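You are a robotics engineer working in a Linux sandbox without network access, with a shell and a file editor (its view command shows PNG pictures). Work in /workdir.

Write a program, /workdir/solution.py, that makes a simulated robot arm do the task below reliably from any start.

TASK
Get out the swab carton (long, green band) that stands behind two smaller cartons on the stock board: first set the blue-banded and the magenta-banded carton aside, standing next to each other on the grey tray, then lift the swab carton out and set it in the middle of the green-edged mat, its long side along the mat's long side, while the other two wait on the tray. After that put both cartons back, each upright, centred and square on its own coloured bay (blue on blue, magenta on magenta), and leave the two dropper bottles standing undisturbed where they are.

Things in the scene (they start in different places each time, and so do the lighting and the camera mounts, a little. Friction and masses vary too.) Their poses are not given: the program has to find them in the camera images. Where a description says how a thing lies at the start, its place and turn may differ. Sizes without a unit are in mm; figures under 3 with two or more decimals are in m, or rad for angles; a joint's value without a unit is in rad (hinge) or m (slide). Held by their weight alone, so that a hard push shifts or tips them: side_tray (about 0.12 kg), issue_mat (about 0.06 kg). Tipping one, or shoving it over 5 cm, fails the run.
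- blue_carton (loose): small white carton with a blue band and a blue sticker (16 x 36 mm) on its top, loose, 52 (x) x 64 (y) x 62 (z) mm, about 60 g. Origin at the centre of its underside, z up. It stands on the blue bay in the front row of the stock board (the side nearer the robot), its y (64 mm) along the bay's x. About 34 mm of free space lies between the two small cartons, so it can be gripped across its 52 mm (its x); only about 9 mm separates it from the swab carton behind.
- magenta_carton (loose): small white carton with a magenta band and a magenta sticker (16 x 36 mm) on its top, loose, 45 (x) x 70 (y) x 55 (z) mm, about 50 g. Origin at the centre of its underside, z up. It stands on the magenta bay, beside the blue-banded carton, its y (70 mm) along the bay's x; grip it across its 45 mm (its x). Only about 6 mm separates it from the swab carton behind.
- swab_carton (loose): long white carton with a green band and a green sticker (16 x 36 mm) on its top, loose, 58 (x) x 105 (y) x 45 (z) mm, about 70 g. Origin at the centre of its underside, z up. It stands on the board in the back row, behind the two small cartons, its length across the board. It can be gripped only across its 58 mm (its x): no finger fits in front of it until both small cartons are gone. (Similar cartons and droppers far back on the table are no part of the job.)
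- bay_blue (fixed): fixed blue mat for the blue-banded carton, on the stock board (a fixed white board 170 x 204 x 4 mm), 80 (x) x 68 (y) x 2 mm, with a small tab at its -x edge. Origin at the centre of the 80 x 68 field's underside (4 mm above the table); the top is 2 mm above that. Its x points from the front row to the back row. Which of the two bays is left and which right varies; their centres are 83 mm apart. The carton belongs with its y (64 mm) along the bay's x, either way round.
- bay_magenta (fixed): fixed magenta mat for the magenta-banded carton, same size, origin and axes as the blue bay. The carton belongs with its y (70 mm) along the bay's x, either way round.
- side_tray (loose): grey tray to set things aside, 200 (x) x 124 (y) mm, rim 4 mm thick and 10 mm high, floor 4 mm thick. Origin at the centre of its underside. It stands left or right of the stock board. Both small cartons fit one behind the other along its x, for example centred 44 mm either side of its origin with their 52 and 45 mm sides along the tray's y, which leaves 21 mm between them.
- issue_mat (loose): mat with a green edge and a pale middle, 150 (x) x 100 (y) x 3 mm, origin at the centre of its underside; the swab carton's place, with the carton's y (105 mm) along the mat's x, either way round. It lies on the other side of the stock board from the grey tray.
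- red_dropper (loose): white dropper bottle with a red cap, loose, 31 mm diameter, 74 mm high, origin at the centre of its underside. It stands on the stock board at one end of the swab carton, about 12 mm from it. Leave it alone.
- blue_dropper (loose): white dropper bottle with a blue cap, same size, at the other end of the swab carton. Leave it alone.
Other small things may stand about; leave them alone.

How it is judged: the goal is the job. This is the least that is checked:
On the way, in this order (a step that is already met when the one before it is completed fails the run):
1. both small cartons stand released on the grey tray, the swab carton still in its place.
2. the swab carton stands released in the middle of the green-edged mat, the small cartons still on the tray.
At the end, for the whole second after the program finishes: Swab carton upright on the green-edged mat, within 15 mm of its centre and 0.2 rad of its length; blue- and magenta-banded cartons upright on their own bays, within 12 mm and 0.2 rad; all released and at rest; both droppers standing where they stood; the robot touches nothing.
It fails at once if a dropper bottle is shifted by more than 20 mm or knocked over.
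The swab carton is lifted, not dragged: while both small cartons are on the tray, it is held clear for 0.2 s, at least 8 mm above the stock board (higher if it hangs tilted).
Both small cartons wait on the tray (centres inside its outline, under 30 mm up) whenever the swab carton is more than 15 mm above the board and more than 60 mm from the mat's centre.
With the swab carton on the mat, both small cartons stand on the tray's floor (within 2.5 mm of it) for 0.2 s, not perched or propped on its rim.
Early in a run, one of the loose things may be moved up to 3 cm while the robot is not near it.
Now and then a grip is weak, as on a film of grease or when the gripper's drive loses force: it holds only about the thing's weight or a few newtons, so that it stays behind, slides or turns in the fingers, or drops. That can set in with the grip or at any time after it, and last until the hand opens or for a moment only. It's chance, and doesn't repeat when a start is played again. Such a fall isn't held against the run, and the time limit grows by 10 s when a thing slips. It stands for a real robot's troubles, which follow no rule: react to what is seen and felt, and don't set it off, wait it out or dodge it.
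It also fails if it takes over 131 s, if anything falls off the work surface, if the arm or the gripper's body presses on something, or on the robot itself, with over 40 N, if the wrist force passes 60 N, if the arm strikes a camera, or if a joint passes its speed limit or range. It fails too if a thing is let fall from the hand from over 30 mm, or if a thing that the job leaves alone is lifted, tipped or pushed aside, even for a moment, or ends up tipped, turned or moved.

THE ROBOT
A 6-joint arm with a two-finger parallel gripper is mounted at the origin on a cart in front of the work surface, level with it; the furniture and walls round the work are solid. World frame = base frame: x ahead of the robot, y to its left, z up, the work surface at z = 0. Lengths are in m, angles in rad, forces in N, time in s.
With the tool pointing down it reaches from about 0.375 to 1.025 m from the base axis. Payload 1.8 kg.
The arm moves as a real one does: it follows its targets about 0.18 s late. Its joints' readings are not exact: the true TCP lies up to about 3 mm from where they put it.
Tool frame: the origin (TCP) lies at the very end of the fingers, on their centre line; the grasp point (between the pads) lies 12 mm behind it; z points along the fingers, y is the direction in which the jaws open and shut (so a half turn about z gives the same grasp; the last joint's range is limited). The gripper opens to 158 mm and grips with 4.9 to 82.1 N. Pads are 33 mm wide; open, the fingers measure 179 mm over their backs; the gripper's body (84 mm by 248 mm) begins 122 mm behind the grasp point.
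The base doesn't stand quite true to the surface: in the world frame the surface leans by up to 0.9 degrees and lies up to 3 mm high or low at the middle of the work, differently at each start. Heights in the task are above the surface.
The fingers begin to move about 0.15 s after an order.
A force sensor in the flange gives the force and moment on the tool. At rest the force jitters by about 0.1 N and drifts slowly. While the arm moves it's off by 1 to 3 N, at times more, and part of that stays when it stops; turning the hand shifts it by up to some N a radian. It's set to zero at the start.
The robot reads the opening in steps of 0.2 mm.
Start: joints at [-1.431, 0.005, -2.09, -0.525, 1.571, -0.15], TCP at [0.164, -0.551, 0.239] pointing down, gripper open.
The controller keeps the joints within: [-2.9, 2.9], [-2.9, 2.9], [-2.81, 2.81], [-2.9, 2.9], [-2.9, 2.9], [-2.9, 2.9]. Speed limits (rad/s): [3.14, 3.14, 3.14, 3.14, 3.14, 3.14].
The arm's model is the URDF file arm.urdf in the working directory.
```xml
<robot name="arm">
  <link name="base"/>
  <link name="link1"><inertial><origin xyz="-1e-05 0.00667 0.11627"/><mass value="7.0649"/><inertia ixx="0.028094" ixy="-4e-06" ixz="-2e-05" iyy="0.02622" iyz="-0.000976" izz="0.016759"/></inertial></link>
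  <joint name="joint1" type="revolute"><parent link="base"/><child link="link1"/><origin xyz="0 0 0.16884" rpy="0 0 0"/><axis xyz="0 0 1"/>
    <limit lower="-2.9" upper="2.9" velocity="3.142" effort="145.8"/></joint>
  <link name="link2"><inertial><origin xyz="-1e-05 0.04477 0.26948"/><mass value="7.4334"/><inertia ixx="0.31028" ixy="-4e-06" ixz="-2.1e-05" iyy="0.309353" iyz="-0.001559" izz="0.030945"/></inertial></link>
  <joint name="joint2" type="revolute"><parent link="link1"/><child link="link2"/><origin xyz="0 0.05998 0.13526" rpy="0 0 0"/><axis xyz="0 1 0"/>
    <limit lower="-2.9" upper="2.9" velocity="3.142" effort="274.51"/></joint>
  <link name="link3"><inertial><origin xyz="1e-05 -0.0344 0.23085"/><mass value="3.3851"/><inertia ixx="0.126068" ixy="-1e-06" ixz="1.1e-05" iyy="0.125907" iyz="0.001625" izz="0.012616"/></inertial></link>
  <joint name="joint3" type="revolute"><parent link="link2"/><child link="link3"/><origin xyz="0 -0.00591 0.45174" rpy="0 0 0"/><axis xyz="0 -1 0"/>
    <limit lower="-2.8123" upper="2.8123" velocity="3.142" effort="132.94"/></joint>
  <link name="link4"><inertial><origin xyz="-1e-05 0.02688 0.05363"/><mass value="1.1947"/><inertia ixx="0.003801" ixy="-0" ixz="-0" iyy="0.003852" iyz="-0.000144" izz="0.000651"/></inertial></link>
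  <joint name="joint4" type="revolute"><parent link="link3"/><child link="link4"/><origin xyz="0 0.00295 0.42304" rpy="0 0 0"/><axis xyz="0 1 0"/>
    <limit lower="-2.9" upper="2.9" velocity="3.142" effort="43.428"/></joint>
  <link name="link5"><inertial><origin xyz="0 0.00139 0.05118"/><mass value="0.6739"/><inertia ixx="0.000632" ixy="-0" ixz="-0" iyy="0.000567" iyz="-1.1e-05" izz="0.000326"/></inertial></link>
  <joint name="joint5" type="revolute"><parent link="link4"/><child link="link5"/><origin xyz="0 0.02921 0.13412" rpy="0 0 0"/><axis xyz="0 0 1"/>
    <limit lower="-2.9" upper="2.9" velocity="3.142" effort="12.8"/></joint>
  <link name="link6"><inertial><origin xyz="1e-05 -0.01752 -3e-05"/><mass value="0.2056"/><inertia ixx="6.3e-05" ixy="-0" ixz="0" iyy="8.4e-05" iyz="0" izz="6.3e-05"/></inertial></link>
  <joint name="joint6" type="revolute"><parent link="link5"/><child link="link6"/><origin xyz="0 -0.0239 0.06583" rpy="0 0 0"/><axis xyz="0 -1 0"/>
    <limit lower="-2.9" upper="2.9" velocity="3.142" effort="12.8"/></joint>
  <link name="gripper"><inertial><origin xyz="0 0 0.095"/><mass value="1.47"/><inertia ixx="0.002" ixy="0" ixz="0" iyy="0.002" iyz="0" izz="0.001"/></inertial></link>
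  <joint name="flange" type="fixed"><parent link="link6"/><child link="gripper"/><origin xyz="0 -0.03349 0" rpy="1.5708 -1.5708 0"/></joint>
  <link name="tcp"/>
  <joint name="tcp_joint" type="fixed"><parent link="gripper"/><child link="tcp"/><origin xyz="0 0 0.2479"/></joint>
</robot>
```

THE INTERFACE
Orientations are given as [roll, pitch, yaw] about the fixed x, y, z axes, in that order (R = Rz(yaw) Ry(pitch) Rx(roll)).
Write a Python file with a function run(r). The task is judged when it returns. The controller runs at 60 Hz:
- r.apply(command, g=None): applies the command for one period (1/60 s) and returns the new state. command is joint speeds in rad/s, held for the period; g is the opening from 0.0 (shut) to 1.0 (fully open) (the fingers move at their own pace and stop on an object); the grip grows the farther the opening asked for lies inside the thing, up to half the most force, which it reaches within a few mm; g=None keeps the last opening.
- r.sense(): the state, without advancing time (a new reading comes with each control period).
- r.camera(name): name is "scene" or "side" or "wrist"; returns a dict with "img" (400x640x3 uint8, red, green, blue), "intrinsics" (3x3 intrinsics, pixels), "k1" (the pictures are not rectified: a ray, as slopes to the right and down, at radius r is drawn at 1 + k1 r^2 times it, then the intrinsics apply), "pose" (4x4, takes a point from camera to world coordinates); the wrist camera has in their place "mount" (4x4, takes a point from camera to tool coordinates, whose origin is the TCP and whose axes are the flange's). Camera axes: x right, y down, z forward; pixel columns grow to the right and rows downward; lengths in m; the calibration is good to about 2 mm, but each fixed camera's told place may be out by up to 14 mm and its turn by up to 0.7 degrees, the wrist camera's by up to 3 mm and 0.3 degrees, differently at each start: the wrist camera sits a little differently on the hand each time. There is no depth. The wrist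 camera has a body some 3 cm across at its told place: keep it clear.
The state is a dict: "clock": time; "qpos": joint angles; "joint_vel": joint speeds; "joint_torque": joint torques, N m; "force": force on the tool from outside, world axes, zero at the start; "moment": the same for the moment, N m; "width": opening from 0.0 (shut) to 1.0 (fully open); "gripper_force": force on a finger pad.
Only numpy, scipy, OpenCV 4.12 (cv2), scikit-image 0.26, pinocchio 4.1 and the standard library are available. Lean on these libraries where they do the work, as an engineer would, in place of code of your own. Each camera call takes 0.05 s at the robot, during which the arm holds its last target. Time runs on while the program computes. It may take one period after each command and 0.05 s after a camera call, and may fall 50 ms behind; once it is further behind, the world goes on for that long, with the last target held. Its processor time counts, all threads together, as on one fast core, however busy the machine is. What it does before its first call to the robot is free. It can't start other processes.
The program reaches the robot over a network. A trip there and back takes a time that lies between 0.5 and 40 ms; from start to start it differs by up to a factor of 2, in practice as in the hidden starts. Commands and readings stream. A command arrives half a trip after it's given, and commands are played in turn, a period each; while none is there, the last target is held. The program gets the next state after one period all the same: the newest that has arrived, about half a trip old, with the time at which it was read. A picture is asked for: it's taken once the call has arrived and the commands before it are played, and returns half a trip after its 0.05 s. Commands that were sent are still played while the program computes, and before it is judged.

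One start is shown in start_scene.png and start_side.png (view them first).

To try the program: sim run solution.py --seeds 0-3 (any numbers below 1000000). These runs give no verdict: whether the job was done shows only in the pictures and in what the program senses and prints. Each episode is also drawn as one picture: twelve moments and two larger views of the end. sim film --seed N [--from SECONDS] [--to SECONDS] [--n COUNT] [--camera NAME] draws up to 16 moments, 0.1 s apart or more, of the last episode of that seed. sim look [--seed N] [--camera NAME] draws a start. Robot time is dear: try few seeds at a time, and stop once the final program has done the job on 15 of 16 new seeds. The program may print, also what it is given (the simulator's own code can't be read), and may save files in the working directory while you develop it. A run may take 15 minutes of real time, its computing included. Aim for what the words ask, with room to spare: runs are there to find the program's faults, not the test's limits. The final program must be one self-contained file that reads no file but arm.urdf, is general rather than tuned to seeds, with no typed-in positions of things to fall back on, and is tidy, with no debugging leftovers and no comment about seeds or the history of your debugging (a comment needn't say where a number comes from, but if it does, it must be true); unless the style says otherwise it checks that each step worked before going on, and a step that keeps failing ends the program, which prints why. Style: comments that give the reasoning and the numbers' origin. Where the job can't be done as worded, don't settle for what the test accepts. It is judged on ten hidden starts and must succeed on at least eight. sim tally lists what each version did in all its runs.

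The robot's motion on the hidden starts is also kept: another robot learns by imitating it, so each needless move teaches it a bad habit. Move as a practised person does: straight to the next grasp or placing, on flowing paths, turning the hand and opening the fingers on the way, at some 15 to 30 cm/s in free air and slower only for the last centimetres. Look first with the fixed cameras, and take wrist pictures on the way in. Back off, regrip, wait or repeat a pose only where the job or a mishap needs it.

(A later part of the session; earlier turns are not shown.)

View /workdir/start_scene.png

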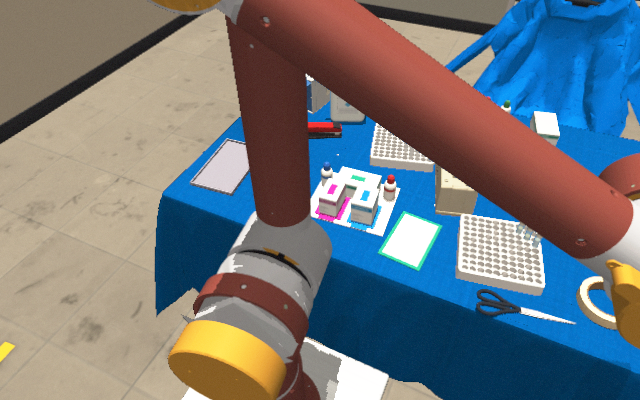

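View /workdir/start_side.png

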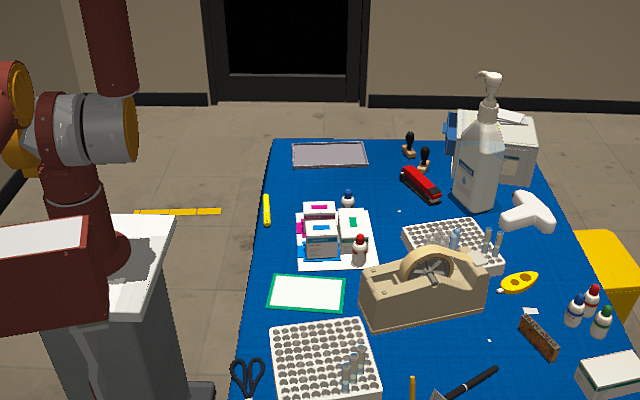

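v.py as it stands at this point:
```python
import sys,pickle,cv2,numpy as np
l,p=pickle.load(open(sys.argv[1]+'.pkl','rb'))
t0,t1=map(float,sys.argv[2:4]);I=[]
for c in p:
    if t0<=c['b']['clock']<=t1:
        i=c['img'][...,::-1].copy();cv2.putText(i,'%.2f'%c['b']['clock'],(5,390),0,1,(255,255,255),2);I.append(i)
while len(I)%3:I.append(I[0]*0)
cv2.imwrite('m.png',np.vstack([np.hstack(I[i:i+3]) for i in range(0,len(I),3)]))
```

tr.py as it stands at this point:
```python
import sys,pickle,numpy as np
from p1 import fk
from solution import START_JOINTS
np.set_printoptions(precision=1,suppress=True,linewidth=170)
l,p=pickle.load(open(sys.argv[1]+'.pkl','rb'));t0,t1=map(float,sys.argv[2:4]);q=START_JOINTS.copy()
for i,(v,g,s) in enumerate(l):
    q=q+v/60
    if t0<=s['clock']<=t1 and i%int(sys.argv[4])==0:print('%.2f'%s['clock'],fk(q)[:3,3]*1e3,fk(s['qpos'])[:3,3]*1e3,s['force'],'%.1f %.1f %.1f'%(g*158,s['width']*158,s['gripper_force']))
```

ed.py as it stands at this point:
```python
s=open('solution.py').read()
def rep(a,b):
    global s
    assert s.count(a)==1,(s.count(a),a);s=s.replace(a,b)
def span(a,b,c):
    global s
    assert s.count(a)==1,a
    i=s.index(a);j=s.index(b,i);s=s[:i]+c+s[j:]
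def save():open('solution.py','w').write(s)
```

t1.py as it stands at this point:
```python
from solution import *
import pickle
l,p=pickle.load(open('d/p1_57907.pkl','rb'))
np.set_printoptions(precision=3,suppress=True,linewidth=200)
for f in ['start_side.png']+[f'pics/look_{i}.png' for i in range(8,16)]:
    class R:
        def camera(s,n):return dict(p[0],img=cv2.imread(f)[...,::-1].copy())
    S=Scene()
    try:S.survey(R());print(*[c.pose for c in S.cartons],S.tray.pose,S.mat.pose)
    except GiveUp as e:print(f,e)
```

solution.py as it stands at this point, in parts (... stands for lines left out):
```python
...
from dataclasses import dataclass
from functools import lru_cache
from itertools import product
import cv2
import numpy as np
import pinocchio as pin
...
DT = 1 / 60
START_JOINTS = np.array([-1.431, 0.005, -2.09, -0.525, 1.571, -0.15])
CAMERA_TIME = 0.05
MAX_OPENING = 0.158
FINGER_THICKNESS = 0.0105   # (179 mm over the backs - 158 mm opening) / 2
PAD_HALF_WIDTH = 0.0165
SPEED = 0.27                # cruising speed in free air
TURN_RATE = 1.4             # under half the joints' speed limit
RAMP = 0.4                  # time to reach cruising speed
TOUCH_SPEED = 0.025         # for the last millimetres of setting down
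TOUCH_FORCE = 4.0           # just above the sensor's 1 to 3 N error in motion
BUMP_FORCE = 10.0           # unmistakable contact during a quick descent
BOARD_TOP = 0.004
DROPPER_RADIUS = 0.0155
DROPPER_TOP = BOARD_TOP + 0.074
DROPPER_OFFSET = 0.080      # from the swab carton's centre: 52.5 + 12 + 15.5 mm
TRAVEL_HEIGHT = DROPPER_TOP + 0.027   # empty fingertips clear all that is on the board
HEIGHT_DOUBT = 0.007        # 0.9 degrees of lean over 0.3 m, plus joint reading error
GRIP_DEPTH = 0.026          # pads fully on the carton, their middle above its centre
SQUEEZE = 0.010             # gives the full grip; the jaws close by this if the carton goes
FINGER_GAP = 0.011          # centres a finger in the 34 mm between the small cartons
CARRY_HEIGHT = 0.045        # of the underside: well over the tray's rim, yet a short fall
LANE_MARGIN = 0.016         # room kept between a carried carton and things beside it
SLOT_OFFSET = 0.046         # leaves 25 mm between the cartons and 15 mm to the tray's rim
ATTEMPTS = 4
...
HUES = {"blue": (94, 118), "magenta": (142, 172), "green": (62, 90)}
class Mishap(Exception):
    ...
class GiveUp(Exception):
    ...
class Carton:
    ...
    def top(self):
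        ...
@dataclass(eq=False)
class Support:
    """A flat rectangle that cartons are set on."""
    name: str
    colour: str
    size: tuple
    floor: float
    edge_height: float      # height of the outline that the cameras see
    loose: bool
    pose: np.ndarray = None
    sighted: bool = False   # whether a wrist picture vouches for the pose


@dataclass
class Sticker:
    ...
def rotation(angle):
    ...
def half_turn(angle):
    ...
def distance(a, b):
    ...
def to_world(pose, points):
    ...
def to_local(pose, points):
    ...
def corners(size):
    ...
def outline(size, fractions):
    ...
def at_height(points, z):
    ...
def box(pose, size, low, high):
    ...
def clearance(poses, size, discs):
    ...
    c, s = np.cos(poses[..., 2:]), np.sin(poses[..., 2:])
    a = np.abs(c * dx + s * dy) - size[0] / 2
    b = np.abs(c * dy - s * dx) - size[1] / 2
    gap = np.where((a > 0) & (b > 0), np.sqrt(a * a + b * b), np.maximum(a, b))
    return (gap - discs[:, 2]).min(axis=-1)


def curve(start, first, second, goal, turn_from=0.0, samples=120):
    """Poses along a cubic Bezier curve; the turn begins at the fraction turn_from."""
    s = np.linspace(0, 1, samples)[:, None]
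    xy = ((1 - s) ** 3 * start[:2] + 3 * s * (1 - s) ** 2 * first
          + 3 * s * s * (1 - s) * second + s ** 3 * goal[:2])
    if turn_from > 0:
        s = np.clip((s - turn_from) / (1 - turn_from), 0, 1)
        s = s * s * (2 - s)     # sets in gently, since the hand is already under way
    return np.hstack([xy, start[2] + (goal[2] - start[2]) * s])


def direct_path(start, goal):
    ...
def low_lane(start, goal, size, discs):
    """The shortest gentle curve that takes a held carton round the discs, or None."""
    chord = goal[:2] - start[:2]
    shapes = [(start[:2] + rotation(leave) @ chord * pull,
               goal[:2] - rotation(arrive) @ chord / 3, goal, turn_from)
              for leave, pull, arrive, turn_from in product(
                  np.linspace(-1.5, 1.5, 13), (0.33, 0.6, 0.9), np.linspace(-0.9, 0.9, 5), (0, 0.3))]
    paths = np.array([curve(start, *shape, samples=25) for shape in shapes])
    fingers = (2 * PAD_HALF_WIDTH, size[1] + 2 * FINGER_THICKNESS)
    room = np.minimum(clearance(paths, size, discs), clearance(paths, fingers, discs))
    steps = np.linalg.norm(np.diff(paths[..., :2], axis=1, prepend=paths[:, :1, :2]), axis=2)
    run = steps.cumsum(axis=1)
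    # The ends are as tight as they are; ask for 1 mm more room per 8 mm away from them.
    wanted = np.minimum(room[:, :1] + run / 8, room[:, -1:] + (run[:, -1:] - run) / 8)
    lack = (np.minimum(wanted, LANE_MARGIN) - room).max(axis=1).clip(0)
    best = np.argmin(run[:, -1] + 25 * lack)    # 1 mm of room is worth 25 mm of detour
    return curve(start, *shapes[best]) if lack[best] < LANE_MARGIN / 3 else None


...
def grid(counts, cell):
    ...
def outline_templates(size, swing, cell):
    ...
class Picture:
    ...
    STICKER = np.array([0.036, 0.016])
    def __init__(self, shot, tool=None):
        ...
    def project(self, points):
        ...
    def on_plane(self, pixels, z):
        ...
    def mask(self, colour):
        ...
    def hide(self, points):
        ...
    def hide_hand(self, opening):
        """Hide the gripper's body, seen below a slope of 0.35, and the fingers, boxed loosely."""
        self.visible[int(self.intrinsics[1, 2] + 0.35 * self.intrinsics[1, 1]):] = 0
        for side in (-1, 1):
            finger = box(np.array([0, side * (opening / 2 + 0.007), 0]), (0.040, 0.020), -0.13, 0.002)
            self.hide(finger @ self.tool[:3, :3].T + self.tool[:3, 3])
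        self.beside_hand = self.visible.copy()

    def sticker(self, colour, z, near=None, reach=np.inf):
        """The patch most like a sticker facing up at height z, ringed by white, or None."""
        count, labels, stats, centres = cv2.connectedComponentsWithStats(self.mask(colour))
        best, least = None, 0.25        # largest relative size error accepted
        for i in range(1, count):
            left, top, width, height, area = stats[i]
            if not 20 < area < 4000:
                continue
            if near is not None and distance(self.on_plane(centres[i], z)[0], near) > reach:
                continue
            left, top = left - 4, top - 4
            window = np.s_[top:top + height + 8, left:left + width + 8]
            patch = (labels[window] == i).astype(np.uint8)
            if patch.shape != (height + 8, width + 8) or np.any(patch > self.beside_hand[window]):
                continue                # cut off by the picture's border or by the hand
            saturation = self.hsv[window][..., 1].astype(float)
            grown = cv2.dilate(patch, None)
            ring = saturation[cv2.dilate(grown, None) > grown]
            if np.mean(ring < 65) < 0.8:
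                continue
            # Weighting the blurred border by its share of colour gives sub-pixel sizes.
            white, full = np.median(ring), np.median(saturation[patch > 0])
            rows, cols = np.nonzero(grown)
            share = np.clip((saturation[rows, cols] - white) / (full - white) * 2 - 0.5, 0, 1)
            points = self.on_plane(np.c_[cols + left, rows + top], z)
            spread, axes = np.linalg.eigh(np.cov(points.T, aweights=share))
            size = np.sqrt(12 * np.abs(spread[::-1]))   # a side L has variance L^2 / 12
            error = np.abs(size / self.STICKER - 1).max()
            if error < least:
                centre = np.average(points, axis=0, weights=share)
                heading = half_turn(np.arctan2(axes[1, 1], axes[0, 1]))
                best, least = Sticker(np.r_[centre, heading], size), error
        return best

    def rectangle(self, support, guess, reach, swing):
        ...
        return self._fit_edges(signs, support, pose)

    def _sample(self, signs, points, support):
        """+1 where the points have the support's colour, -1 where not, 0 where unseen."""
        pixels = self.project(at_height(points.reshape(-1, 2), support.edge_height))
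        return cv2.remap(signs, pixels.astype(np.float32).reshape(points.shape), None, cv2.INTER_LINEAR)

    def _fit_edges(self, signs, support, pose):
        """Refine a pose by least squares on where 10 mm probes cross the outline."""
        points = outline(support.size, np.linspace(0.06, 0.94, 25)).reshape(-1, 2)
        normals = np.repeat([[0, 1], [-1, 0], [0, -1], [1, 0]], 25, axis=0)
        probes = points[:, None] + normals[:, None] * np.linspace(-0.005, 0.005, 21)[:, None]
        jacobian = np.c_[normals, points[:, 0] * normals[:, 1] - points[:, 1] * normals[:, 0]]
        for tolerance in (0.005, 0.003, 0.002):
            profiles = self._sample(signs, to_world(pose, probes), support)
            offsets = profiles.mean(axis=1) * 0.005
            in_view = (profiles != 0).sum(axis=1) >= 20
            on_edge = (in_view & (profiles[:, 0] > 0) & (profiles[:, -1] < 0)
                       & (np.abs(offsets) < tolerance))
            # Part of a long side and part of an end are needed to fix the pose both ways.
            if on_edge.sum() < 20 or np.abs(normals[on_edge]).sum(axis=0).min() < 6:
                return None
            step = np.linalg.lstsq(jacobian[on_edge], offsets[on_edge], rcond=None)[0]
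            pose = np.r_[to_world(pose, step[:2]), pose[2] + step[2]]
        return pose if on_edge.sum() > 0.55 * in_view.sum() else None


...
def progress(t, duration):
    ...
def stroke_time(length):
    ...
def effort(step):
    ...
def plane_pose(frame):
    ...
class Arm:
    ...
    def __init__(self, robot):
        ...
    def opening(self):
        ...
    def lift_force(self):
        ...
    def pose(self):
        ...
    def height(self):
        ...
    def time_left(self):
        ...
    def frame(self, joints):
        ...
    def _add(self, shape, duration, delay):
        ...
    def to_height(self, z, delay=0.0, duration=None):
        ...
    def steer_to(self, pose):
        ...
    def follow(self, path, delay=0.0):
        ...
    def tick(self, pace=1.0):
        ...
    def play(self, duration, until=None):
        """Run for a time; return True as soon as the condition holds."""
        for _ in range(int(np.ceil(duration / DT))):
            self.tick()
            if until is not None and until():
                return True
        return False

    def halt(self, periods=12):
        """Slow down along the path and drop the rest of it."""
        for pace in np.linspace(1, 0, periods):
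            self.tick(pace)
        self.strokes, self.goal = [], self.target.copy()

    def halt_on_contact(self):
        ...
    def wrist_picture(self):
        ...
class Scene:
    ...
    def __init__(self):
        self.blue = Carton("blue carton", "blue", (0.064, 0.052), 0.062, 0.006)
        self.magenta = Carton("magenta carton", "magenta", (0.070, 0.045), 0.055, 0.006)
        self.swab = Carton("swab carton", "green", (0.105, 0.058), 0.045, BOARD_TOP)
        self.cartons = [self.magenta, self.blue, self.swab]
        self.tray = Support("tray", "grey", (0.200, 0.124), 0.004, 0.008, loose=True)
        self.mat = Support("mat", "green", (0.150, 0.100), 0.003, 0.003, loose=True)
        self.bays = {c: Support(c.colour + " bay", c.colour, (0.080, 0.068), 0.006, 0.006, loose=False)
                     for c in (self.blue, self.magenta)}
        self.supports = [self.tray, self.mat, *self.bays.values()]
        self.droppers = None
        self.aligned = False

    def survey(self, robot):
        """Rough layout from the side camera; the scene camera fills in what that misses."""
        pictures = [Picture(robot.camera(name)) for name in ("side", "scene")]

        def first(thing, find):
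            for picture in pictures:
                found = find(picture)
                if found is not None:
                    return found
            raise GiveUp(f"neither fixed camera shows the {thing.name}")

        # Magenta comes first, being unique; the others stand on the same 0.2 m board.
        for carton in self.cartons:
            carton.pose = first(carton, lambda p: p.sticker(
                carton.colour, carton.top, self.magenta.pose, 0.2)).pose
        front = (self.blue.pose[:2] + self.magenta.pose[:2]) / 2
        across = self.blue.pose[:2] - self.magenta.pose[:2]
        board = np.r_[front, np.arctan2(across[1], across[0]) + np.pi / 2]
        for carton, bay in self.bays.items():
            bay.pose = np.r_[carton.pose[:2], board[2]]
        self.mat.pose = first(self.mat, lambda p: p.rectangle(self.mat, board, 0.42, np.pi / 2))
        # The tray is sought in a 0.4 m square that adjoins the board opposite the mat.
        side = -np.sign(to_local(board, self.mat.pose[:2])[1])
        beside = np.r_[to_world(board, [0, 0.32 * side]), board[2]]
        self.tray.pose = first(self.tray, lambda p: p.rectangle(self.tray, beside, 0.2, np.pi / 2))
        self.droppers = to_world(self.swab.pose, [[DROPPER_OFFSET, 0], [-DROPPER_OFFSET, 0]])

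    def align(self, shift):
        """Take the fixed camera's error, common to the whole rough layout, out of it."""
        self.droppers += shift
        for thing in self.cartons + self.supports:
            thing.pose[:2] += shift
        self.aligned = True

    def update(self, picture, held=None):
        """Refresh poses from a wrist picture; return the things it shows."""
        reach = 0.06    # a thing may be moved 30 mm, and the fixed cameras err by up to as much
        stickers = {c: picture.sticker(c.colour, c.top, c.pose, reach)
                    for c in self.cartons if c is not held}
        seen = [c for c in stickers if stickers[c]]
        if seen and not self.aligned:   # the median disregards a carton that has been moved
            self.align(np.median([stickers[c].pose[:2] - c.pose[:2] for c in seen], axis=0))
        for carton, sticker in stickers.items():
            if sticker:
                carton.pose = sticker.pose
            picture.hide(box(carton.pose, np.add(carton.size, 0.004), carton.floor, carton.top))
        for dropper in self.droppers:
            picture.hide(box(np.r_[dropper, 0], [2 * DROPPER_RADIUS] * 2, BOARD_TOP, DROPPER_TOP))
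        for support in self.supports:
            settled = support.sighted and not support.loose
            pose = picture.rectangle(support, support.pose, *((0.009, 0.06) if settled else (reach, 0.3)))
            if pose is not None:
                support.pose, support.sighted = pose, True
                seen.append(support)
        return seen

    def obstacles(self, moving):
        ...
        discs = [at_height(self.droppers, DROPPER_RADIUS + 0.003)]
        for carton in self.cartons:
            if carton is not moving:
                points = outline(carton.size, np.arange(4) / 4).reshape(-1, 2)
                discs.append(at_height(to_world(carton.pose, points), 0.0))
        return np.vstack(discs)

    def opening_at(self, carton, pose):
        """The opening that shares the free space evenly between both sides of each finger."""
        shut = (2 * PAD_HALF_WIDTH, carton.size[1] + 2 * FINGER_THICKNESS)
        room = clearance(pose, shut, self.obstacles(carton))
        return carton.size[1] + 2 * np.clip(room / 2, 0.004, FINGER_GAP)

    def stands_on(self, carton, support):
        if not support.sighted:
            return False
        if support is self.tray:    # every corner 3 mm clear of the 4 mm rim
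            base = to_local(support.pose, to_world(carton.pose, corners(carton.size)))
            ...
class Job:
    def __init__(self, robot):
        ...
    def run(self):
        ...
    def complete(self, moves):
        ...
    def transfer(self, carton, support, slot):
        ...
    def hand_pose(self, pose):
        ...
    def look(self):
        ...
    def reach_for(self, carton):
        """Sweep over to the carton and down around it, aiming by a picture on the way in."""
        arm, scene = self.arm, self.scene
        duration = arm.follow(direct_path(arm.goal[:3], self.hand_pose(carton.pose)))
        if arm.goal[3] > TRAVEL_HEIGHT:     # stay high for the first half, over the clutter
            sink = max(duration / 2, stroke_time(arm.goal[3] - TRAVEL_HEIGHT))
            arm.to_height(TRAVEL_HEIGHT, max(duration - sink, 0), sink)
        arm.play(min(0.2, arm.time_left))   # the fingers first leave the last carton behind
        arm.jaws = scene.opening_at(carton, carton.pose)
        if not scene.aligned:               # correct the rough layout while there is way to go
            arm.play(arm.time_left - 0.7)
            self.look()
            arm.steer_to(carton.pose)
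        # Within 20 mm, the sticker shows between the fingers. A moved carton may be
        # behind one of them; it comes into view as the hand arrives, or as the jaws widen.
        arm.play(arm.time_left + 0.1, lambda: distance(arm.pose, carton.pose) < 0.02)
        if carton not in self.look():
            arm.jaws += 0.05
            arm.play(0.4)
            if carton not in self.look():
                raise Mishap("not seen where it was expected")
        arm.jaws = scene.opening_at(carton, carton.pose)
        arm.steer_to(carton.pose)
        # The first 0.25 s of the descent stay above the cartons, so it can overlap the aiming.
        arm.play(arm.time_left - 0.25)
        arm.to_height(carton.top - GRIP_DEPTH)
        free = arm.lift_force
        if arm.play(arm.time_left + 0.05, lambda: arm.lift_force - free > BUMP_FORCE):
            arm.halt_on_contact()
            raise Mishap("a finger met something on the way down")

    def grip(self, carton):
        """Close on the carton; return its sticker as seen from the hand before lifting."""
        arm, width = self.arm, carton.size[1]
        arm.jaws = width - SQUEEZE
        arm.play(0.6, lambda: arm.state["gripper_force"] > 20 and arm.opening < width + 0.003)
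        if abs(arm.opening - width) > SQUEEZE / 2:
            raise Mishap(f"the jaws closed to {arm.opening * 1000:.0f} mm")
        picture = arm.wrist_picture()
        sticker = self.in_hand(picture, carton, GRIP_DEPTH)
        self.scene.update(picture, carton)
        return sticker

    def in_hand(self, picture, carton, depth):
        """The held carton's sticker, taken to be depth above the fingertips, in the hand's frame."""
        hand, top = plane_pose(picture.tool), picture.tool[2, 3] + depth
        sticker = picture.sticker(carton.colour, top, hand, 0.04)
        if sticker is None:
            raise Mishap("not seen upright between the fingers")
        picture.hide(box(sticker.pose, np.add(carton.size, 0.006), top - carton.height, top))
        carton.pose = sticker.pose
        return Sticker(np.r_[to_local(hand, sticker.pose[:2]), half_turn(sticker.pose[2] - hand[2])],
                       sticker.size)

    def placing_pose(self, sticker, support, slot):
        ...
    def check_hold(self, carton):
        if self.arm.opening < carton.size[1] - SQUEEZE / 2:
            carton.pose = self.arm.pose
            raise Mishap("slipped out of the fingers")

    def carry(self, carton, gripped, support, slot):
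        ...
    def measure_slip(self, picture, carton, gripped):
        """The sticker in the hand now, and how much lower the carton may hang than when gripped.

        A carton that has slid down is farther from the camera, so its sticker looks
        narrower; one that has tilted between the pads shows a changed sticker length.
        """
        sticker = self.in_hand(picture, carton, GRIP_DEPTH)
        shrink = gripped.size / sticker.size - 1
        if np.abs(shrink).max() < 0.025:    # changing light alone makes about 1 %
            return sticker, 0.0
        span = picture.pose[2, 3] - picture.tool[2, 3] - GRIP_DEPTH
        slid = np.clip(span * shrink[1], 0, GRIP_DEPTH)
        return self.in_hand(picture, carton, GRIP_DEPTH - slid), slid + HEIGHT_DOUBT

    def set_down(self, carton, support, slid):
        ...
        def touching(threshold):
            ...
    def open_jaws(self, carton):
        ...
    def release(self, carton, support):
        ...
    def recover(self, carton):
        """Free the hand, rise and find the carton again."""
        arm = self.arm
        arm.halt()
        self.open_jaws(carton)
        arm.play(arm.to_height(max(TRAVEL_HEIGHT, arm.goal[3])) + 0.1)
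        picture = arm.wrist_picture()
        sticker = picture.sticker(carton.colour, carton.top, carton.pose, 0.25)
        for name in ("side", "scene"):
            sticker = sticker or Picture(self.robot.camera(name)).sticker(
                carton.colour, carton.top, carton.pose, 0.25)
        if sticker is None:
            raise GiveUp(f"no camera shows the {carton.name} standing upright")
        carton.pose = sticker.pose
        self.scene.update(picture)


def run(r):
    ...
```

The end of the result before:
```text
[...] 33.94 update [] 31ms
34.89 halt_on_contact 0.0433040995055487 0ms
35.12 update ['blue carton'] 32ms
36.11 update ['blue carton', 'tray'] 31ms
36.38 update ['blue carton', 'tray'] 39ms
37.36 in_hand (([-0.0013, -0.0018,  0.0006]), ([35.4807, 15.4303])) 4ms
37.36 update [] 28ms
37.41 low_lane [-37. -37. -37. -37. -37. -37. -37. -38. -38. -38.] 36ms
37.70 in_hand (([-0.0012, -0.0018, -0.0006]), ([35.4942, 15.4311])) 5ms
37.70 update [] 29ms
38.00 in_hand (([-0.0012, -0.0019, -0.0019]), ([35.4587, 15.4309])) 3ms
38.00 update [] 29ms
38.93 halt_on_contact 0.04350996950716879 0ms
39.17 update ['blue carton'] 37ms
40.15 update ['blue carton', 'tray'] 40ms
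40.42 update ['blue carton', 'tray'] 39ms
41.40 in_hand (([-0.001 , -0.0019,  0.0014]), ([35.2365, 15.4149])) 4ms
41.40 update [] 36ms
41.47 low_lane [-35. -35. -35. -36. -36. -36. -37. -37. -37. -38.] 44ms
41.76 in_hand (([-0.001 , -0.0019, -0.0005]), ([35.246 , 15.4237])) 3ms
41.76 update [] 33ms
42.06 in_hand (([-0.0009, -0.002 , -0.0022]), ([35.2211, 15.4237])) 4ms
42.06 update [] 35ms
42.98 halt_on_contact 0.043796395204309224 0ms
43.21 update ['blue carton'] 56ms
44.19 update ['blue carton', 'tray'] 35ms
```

```bash
cd /workdir; head -14 d/r_2169598.txt; python3 v.py d/r_2169598 0 11; python3 tr.py d/r_2169491 4.3 5.4 2; cat > t2.py <<'E'
from solution import *
import pickle
l,p=pickle.load(open('d/r_2169053.pkl','rb'))
P=Picture(p[0]);a=p[0]['img'][130:270,240:400,::-1];b=cv2.cvtColor(P.mask('grey')[130:270,240:400],8)
l,p=pickle.load(open('d/r_2169598.pkl','rb'))
cv2.imwrite('m0.png',cv2.resize(np.hstack([a,b,p[0]['img'][130:270,240:400,::-1]]),None,fx=4,fy=4,interpolation=0))
E
python3 t2.py
```

View /workdir/m.png

View /workdir/m0.png

```text
0.10 sticker ('magenta', (([ 0.5313,  0.2392, -0.1851]), ([34.4623, 15.629 ]))) 5ms
0.10 sticker ('blue', (([0.5841, 0.0962, 1.4762]), ([35.0479, 15.8854]))) 3ms
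0.10 sticker ('green', (([0.5935, 0.1809, 1.367 ]), ([34.9947, 13.9437]))) 0ms
0.19 rectangle ('mat', ([ 0.4879, -0.0955, -0.1506])) 91ms
0.19 rectangle ('tray', ([0.5542, 0.4352, 0.1016])) 22ms
3.28 sticker ('magenta', (([ 0.5338,  0.2401, -0.1679]), ([34.9283, 14.9545]))) 3ms
3.28 sticker ('blue', None) 0ms
3.28 sticker ('green', (([0.597 , 0.1844, 1.3724]), ([35.1326, 14.8114]))) 0ms
3.28 rectangle ('tray', ([0.5613, 0.456 , 0.1244])) 11ms
3.28 rectangle ('mat', ([ 0.4946, -0.0904, -0.126 ])) 6ms
3.28 rectangle ('blue bay', None) 0ms
3.28 rectangle ('magenta bay', None) 1ms
3.28 update ['magenta carton', 'swab carton', 'tray', 'mat'] 39ms
3.97 sticker ('magenta', (([ 0.534 ,  0.2351, -0.1717]), ([35.4776, 15.26  ]))) 2ms
4.30 [506.4  98.3  42. ] [509.   97.6  44.2] [-1.6  0.2 -0. ] 42.0 73.9 0.0
4.33 [506.4  98.3  42. ] [508.8  97.6  43.8] [-2.3 -0.4 -0.6] 42.0 72.9 0.0
4.37 [506.4  98.3  42. ] [508.6  97.6  43.6] [-2.  -0.3 -0. ] 42.0 67.4 0.0
4.40 [506.4  98.3  42. ] [508.4  97.6  43.4] [-1.9 -0.1  0.2] 42.0 59.7 0.0
4.43 [506.4  98.3  42. ] [508.2  97.8  43.3] [-3.7  0.8  3. ] 42.0 51.8 29.8
4.61 [506.4  98.3  42.1] [508.2  97.8  43.3] [-1.5 -0.6  3. ] 42.0 51.8 41.0
4.64 [506.4  98.3  42.7] [508.1  97.9  43.3] [-2.  -0.1  2.5] 42.0 51.8 30.7
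4.67 [506.4  98.3  44.1] [507.8  98.   43. ] [-1.4 -0.1  1.3] 42.0 52.0 9.8
4.71 [506.4  98.3  46.7] [507.1  98.1  42.5] [-1.4  0.3 -0. ] 42.0 52.0 5.4
4.74 [506.4  98.3  50.4] [506.6  98.1  42.3] [-2.2  0.1 -0.3] 42.0 52.0 4.7
4.78 [506.4  98.3  55.1] [506.5  98.2  42.2] [-2.   0.1 -1. ] 42.0 52.0 4.6
4.81 [506.4  98.3  60.4] [506.1  98.1  42.5] [-0.7  0.9 -2.1] 42.0 52.0 4.5
4.84 [506.4  98.3  65.7] [504.7  97.7  43.3] [-1.4  0.4 -3.3] 42.0 52.0 4.5
4.88 [506.4  98.3  70.7] [503.   97.8  45.1] [-1.8  0.8 -3.4] 42.0 52.0 4.5
4.91 [506.4  98.5  74.9] [501.8  98.2  48. ] [-2.6  1.9 -3.4] 42.0 52.0 4.5
4.94 [506.3  99.1  77.9] [501.2  98.2  51.8] [-3.3  0.7 -2.5] 42.0 52.0 4.5
4.97 [506.  100.5  79.9] [501.1  97.9  56.1] [-3.2  0.1 -1.8] 42.0 52.0 4.5
5.01 [505.7 102.7  80.8] [501.5  97.9  60.6] [-1.5 -0.6 -1.1] 42.0 52.0 4.5
5.04 [505.1 106.1  81. ] [502.2  98.3  65. ] [-1.4 -0.4 -0.7] 42.0 49.6 0.0
5.08 [504.5 110.6  81. ] [502.9  99.1  68.9] [-0.  -1.8  0.7] 42.0 45.7 0.0
5.11 [503.8 116.   81. ] [503.2 100.4  72. ] [-1.2 -2.2  0.4] 42.0 43.9 0.0
5.14 [503.3 121.   81. ] [503.1 102.1  74.1] [-1.4 -1.5  0.6] 42.0 42.9 0.0
5.17 [502.9 125.3  81. ] [502.8 104.8  75.5] [-1.6 -2.4 -0.1] 42.0 42.5 0.0
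5.21 [502.7 128.4  81. ] [502.3 108.4  76.4] [-2.5 -1.8 -0.6] 42.0 42.3 0.0
5.24 [502.6 130.2  81. ] [501.8 112.5  77.1] [-1.5 -1.8  0.8] 42.0 42.1 0.0
5.28 [502.6 130.6  81. ] [501.5 116.6  77.6] [-1.6  0.  -1. ] 42.0 42.1 0.0
5.31 [502.6 130.6  81. ] [501.3 120.3  78. ] [-1.1  0.  -1. ] 74.0 42.1 0.0
5.34 [502.6 130.6  81. ] [501.1 123.5  78.4] [-2.2  0.9 -0.2] 74.0 42.1 0.0
5.38 [502.6 130.6  81. ] [501.1 125.8  78.7] [-1.5  0.7 -0.4] 74.0 42.1 0.0
```

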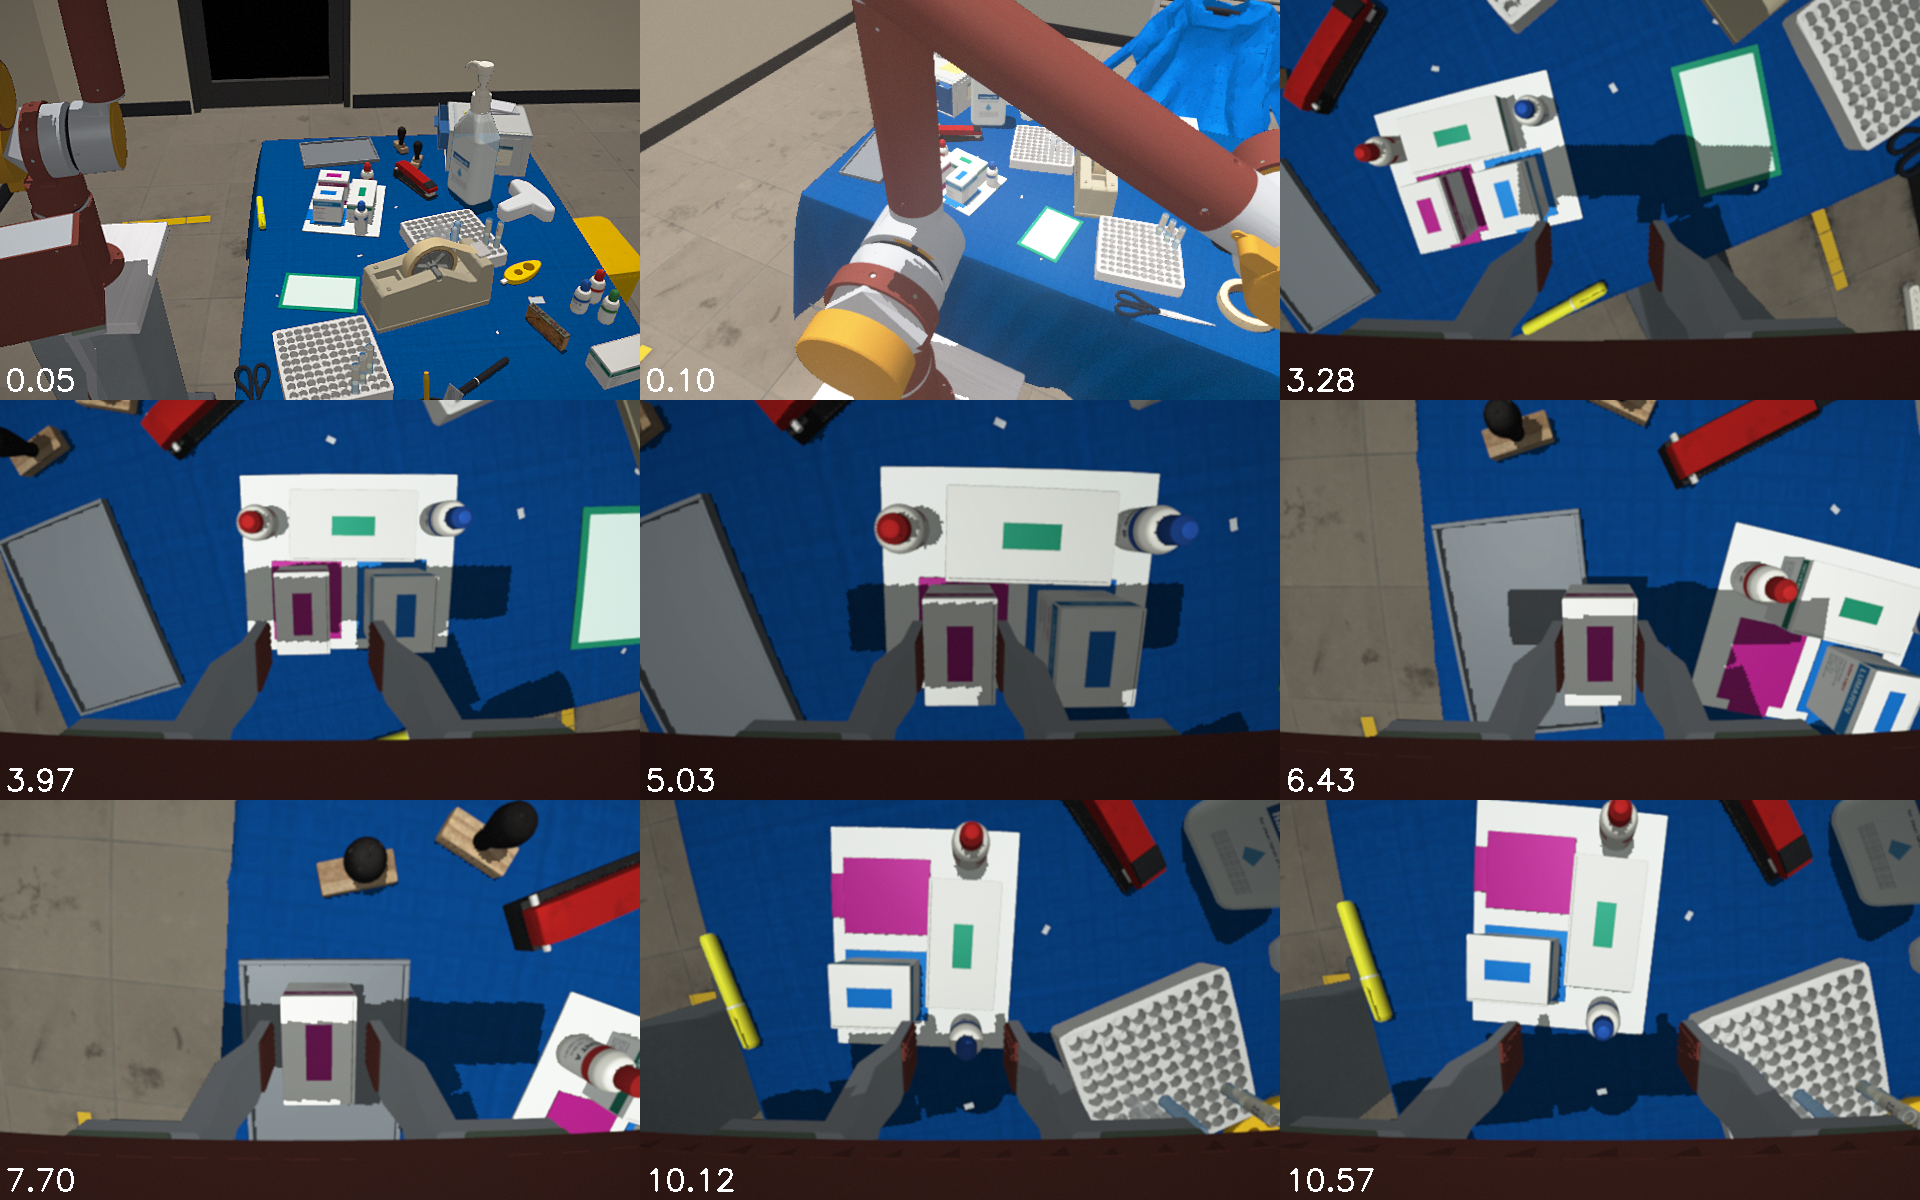

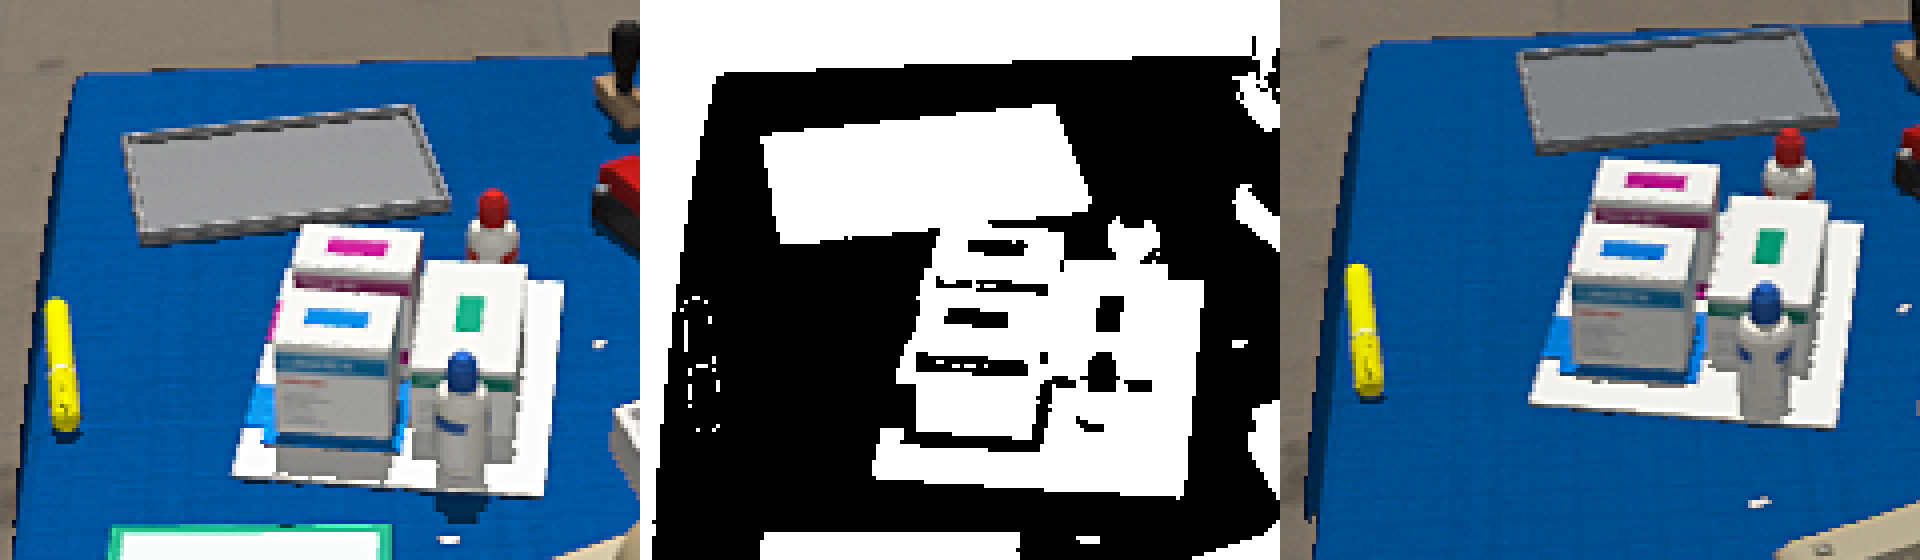

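```bash
cd /workdir; grep -c edge_height solution.py; python3 - <<'E'
from ed import *
rep("    edge_height: float      # height of the outline that the cameras see","    edge_heights: tuple     # of the edges that can form its outline in a picture")
rep("0.004, 0.008, loose","0.004, (0.0, 0.010), loose");rep("0.003, 0.003, loose","0.003, (0.003,), loose");rep("0.006, 0.006, loose","0.006, (0.006,), loose")
span('        """+1 where the points','    def _fit_edges','''        """+1 where the points have the support's colour, -1 where not, 0 where unseen.

        Seen aslant, a wall widens the outline. Only points of the true footprint lie
        inside the outline both at the wall's foot and at its top, hence the minimum.
        """
        maps = [self.project(at_height(points.reshape(-1, 2), z)).astype(np.float32)
                for z in support.edge_heights]
        return np.min([cv2.remap(signs, m.reshape(points.shape), None, cv2.INTER_LINEAR)
                       for m in maps], axis=0)

''')
rep("        for tolerance in (0.005, 0.003, 0.002):","        rough = self.tool is None       # a fixed camera's pixels cover up to 5 mm\n        for tolerance in (0.005, 0.005) if rough else (0.005, 0.003, 0.0025):")
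rep("> 0.55 * in_view.sum()","> (0.4 if rough else 0.55) * in_view.sum()")
rep('''    def sticker(self, colour, z, near=None, reach=np.inf):
        """The patch most like a sticker facing up at height z, ringed by white, or None."""''','''    def sticker(self, colour, z, near=None, reach=np.inf, plausible=lambda pose: True):
        """The patch most like a sticker facing up at height z, ringed by white, or None."""''')
span("            if error < least:","        return best",'''            pose = np.r_[np.average(points, axis=0, weights=share),
                         half_turn(np.arctan2(axes[1, 1], axes[0, 1]))]
            if error < least and plausible(pose):
                best, least = Sticker(pose, size), error
''')
span("        # Magenta comes first","        front = ",'''        # Magenta comes first, being unique; the others stand on the same 0.2 m board.
        # A blue cap seen aslant has a sticker's size, but lies out of line with the row.
        def in_row(pose):
            return (abs(to_local(self.magenta.pose, pose[:2])[0]) < 0.04
                    and abs(half_turn(pose[2] - self.magenta.pose[2])) < 0.6)

        for carton, plausible in zip(self.cartons, (lambda pose: True, in_row, lambda pose: True)):
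            carton.pose = first(carton, lambda p: p.sticker(
                carton.colour, carton.top, self.magenta.pose, 0.15, plausible)).pose
''')
rep('''        stickers = {c: picture.sticker(c.colour, c.top, c.pose, reach)
                    for c in self.cartons if c is not held}''','''        stickers = {c: self.find(picture, c, reach) for c in self.cartons if c is not held}''')
rep("    def update(self, picture",'''    def find(self, picture, carton, reach):
        """The carton's sticker within reach of its last place, the droppers' caps excepted."""
        return picture.sticker(carton.colour, carton.top, carton.pose, reach,
                               lambda pose: min(distance(pose, d) for d in self.droppers) > 0.03)

    def update(self, picture''')
rep('''            pose = picture.rectangle(support, support.pose, *(''','''            if settled and distance(support.pose, picture.tool[:2, 3]) > 0.15:
                continue        # a slanting view turns doubt in height into error in place
            pose = picture.rectangle(support, support.pose, *(''')
rep('''    def opening_at(self, carton, pose):
        """The opening that shares the free space evenly between both sides of each finger."""
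        shut = (2 * PAD_HALF_WIDTH, carton.size[1] + 2 * FINGER_THICKNESS)
        room = clearance(pose, shut, self.obstacles(carton))
        return carton.size[1] + 2 * np.clip(room / 2, 0.004, FINGER_GAP)
''','''    def finger_room(self, carton, pose):
        return clearance(pose, finger_span(carton.size), self.obstacles(carton))

    def grasp_pose(self, carton):
        """The carton's middle, or a little way along it if it has landed close to something."""
        poses = [np.r_[to_world(carton.pose, [along, 0]), carton.pose[2]]
                 for along in (0, 0.008, -0.008, 0.016, -0.016)]
        return max(poses, key=lambda pose: min(self.finger_room(carton, pose), 0.008)
                   - distance(pose, carton.pose) / 4)

    def opening_at(self, carton, pose):
        """The opening that shares the free space evenly between both sides of each finger."""
        return carton.size[1] + 2 * np.clip(self.finger_room(carton, pose) / 2, 0.004, FINGER_GAP)
''')
rep('''    fingers = (2 * PAD_HALF_WIDTH, size[1] + 2 * FINGER_THICKNESS)
''','')
rep("clearance(paths, fingers, discs)","clearance(paths, finger_span(size), discs)")
rep("def curve(",'''def finger_span(size):
    """The rectangle that the fingers take up when shut on a carton of this size."""
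    return 2 * PAD_HALF_WIDTH, size[1] + 2 * FINGER_THICKNESS


def curve(''')
rep('''        arm.jaws = scene.opening_at(carton, carton.pose)
        arm.steer_to(carton.pose)
''','''        grasp = scene.grasp_pose(carton)
        arm.jaws = scene.opening_at(carton, grasp)
        arm.steer_to(grasp)
''')
rep('''        if sticker is None:
            raise Mishap("not seen upright between the fingers")
''','''        if sticker is None:
            return None
''')
rep('''        sticker = self.in_hand(picture, carton, GRIP_DEPTH)
        self.scene''','''        sticker = self.in_hand(picture, carton, GRIP_DEPTH)
        if sticker is None:
            raise Mishap("not seen upright between the fingers")
        self.scene''')
rep('''        shrink = gripped''','''        if sticker is None:                 # tilted past recognition: feel the whole way down
            return gripped, CARRY_HEIGHT
        shrink = gripped''')
rep("GRIP_DEPTH - slid), slid","GRIP_DEPTH - slid) or sticker, slid")
rep('''            carton.pose = self.arm.pose
''','''            carton.pose = self.arm.pose
            carton.floor = BOARD_TOP    # it has landed on something 0 to 6 mm high
''')
span("        sticker = picture.sticker(carton.colour, carton.top, carton.pose, 0.25)","        if sticker is None:\n            raise GiveUp",'''        sticker = self.scene.find(picture, carton, 0.25)
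        for name in ("side", "scene"):      # a finger may hide it from the wrist camera
            sticker = sticker or self.scene.find(Picture(self.robot.camera(name)), carton, 0.25)
''')
rep("periods=12","periods=8")
save()
E
python3 t1.py
```

```text
2
[ 0.523  0.155 -0.036] [0.525 0.067 0.059] [ 0.596  0.11  -1.541] [0.558 0.493 0.014] [ 0.493 -0.063 -0.138]
[0.506 0.186 0.156] [0.494 0.277 0.173] [ 0.574  0.242 -1.426] [0.533 0.498 3.096] [ 0.451 -0.073  4.593]
[ 0.548  0.217 -0.149] [ 0.534  0.134 -0.195] [0.609 0.163 1.398] [0.504 0.4   0.161] [ 0.483 -0.016 -0.039]
[ 0.514  0.055 -0.11 ] [ 0.522  0.144 -0.147] [0.589 0.092 1.491] [0.515 0.41  3.236] [ 0.481 -0.088  3.098]
[ 0.506  0.205 -0.263] [ 0.493  0.118 -0.238] [0.57  0.145 1.423] [0.497 0.454 0.096] [ 0.456 -0.057  0.039]
[0.503 0.227 0.069] [0.51  0.142 0.097] [ 0.578  0.19  -1.522] [ 0.526  0.478 -0.052] [ 0.485 -0.04   0.023]
[ 0.506  0.125 -0.119] [ 0.51   0.213 -0.053] [0.579 0.166 1.529] [0.517 0.457 3.014] [ 0.476 -0.106  3.189]
[ 0.54   0.26  -0.171] [ 0.529  0.176 -0.166] [0.607 0.205 1.454] [0.538 0.461 0.111] [ 0.461 -0.052 -0.125]
[0.476 0.124 0.143] [0.465 0.216 0.134] [ 0.544  0.181 -1.491] [0.472 0.494 3.089] [ 0.452 -0.054  1.713]
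```

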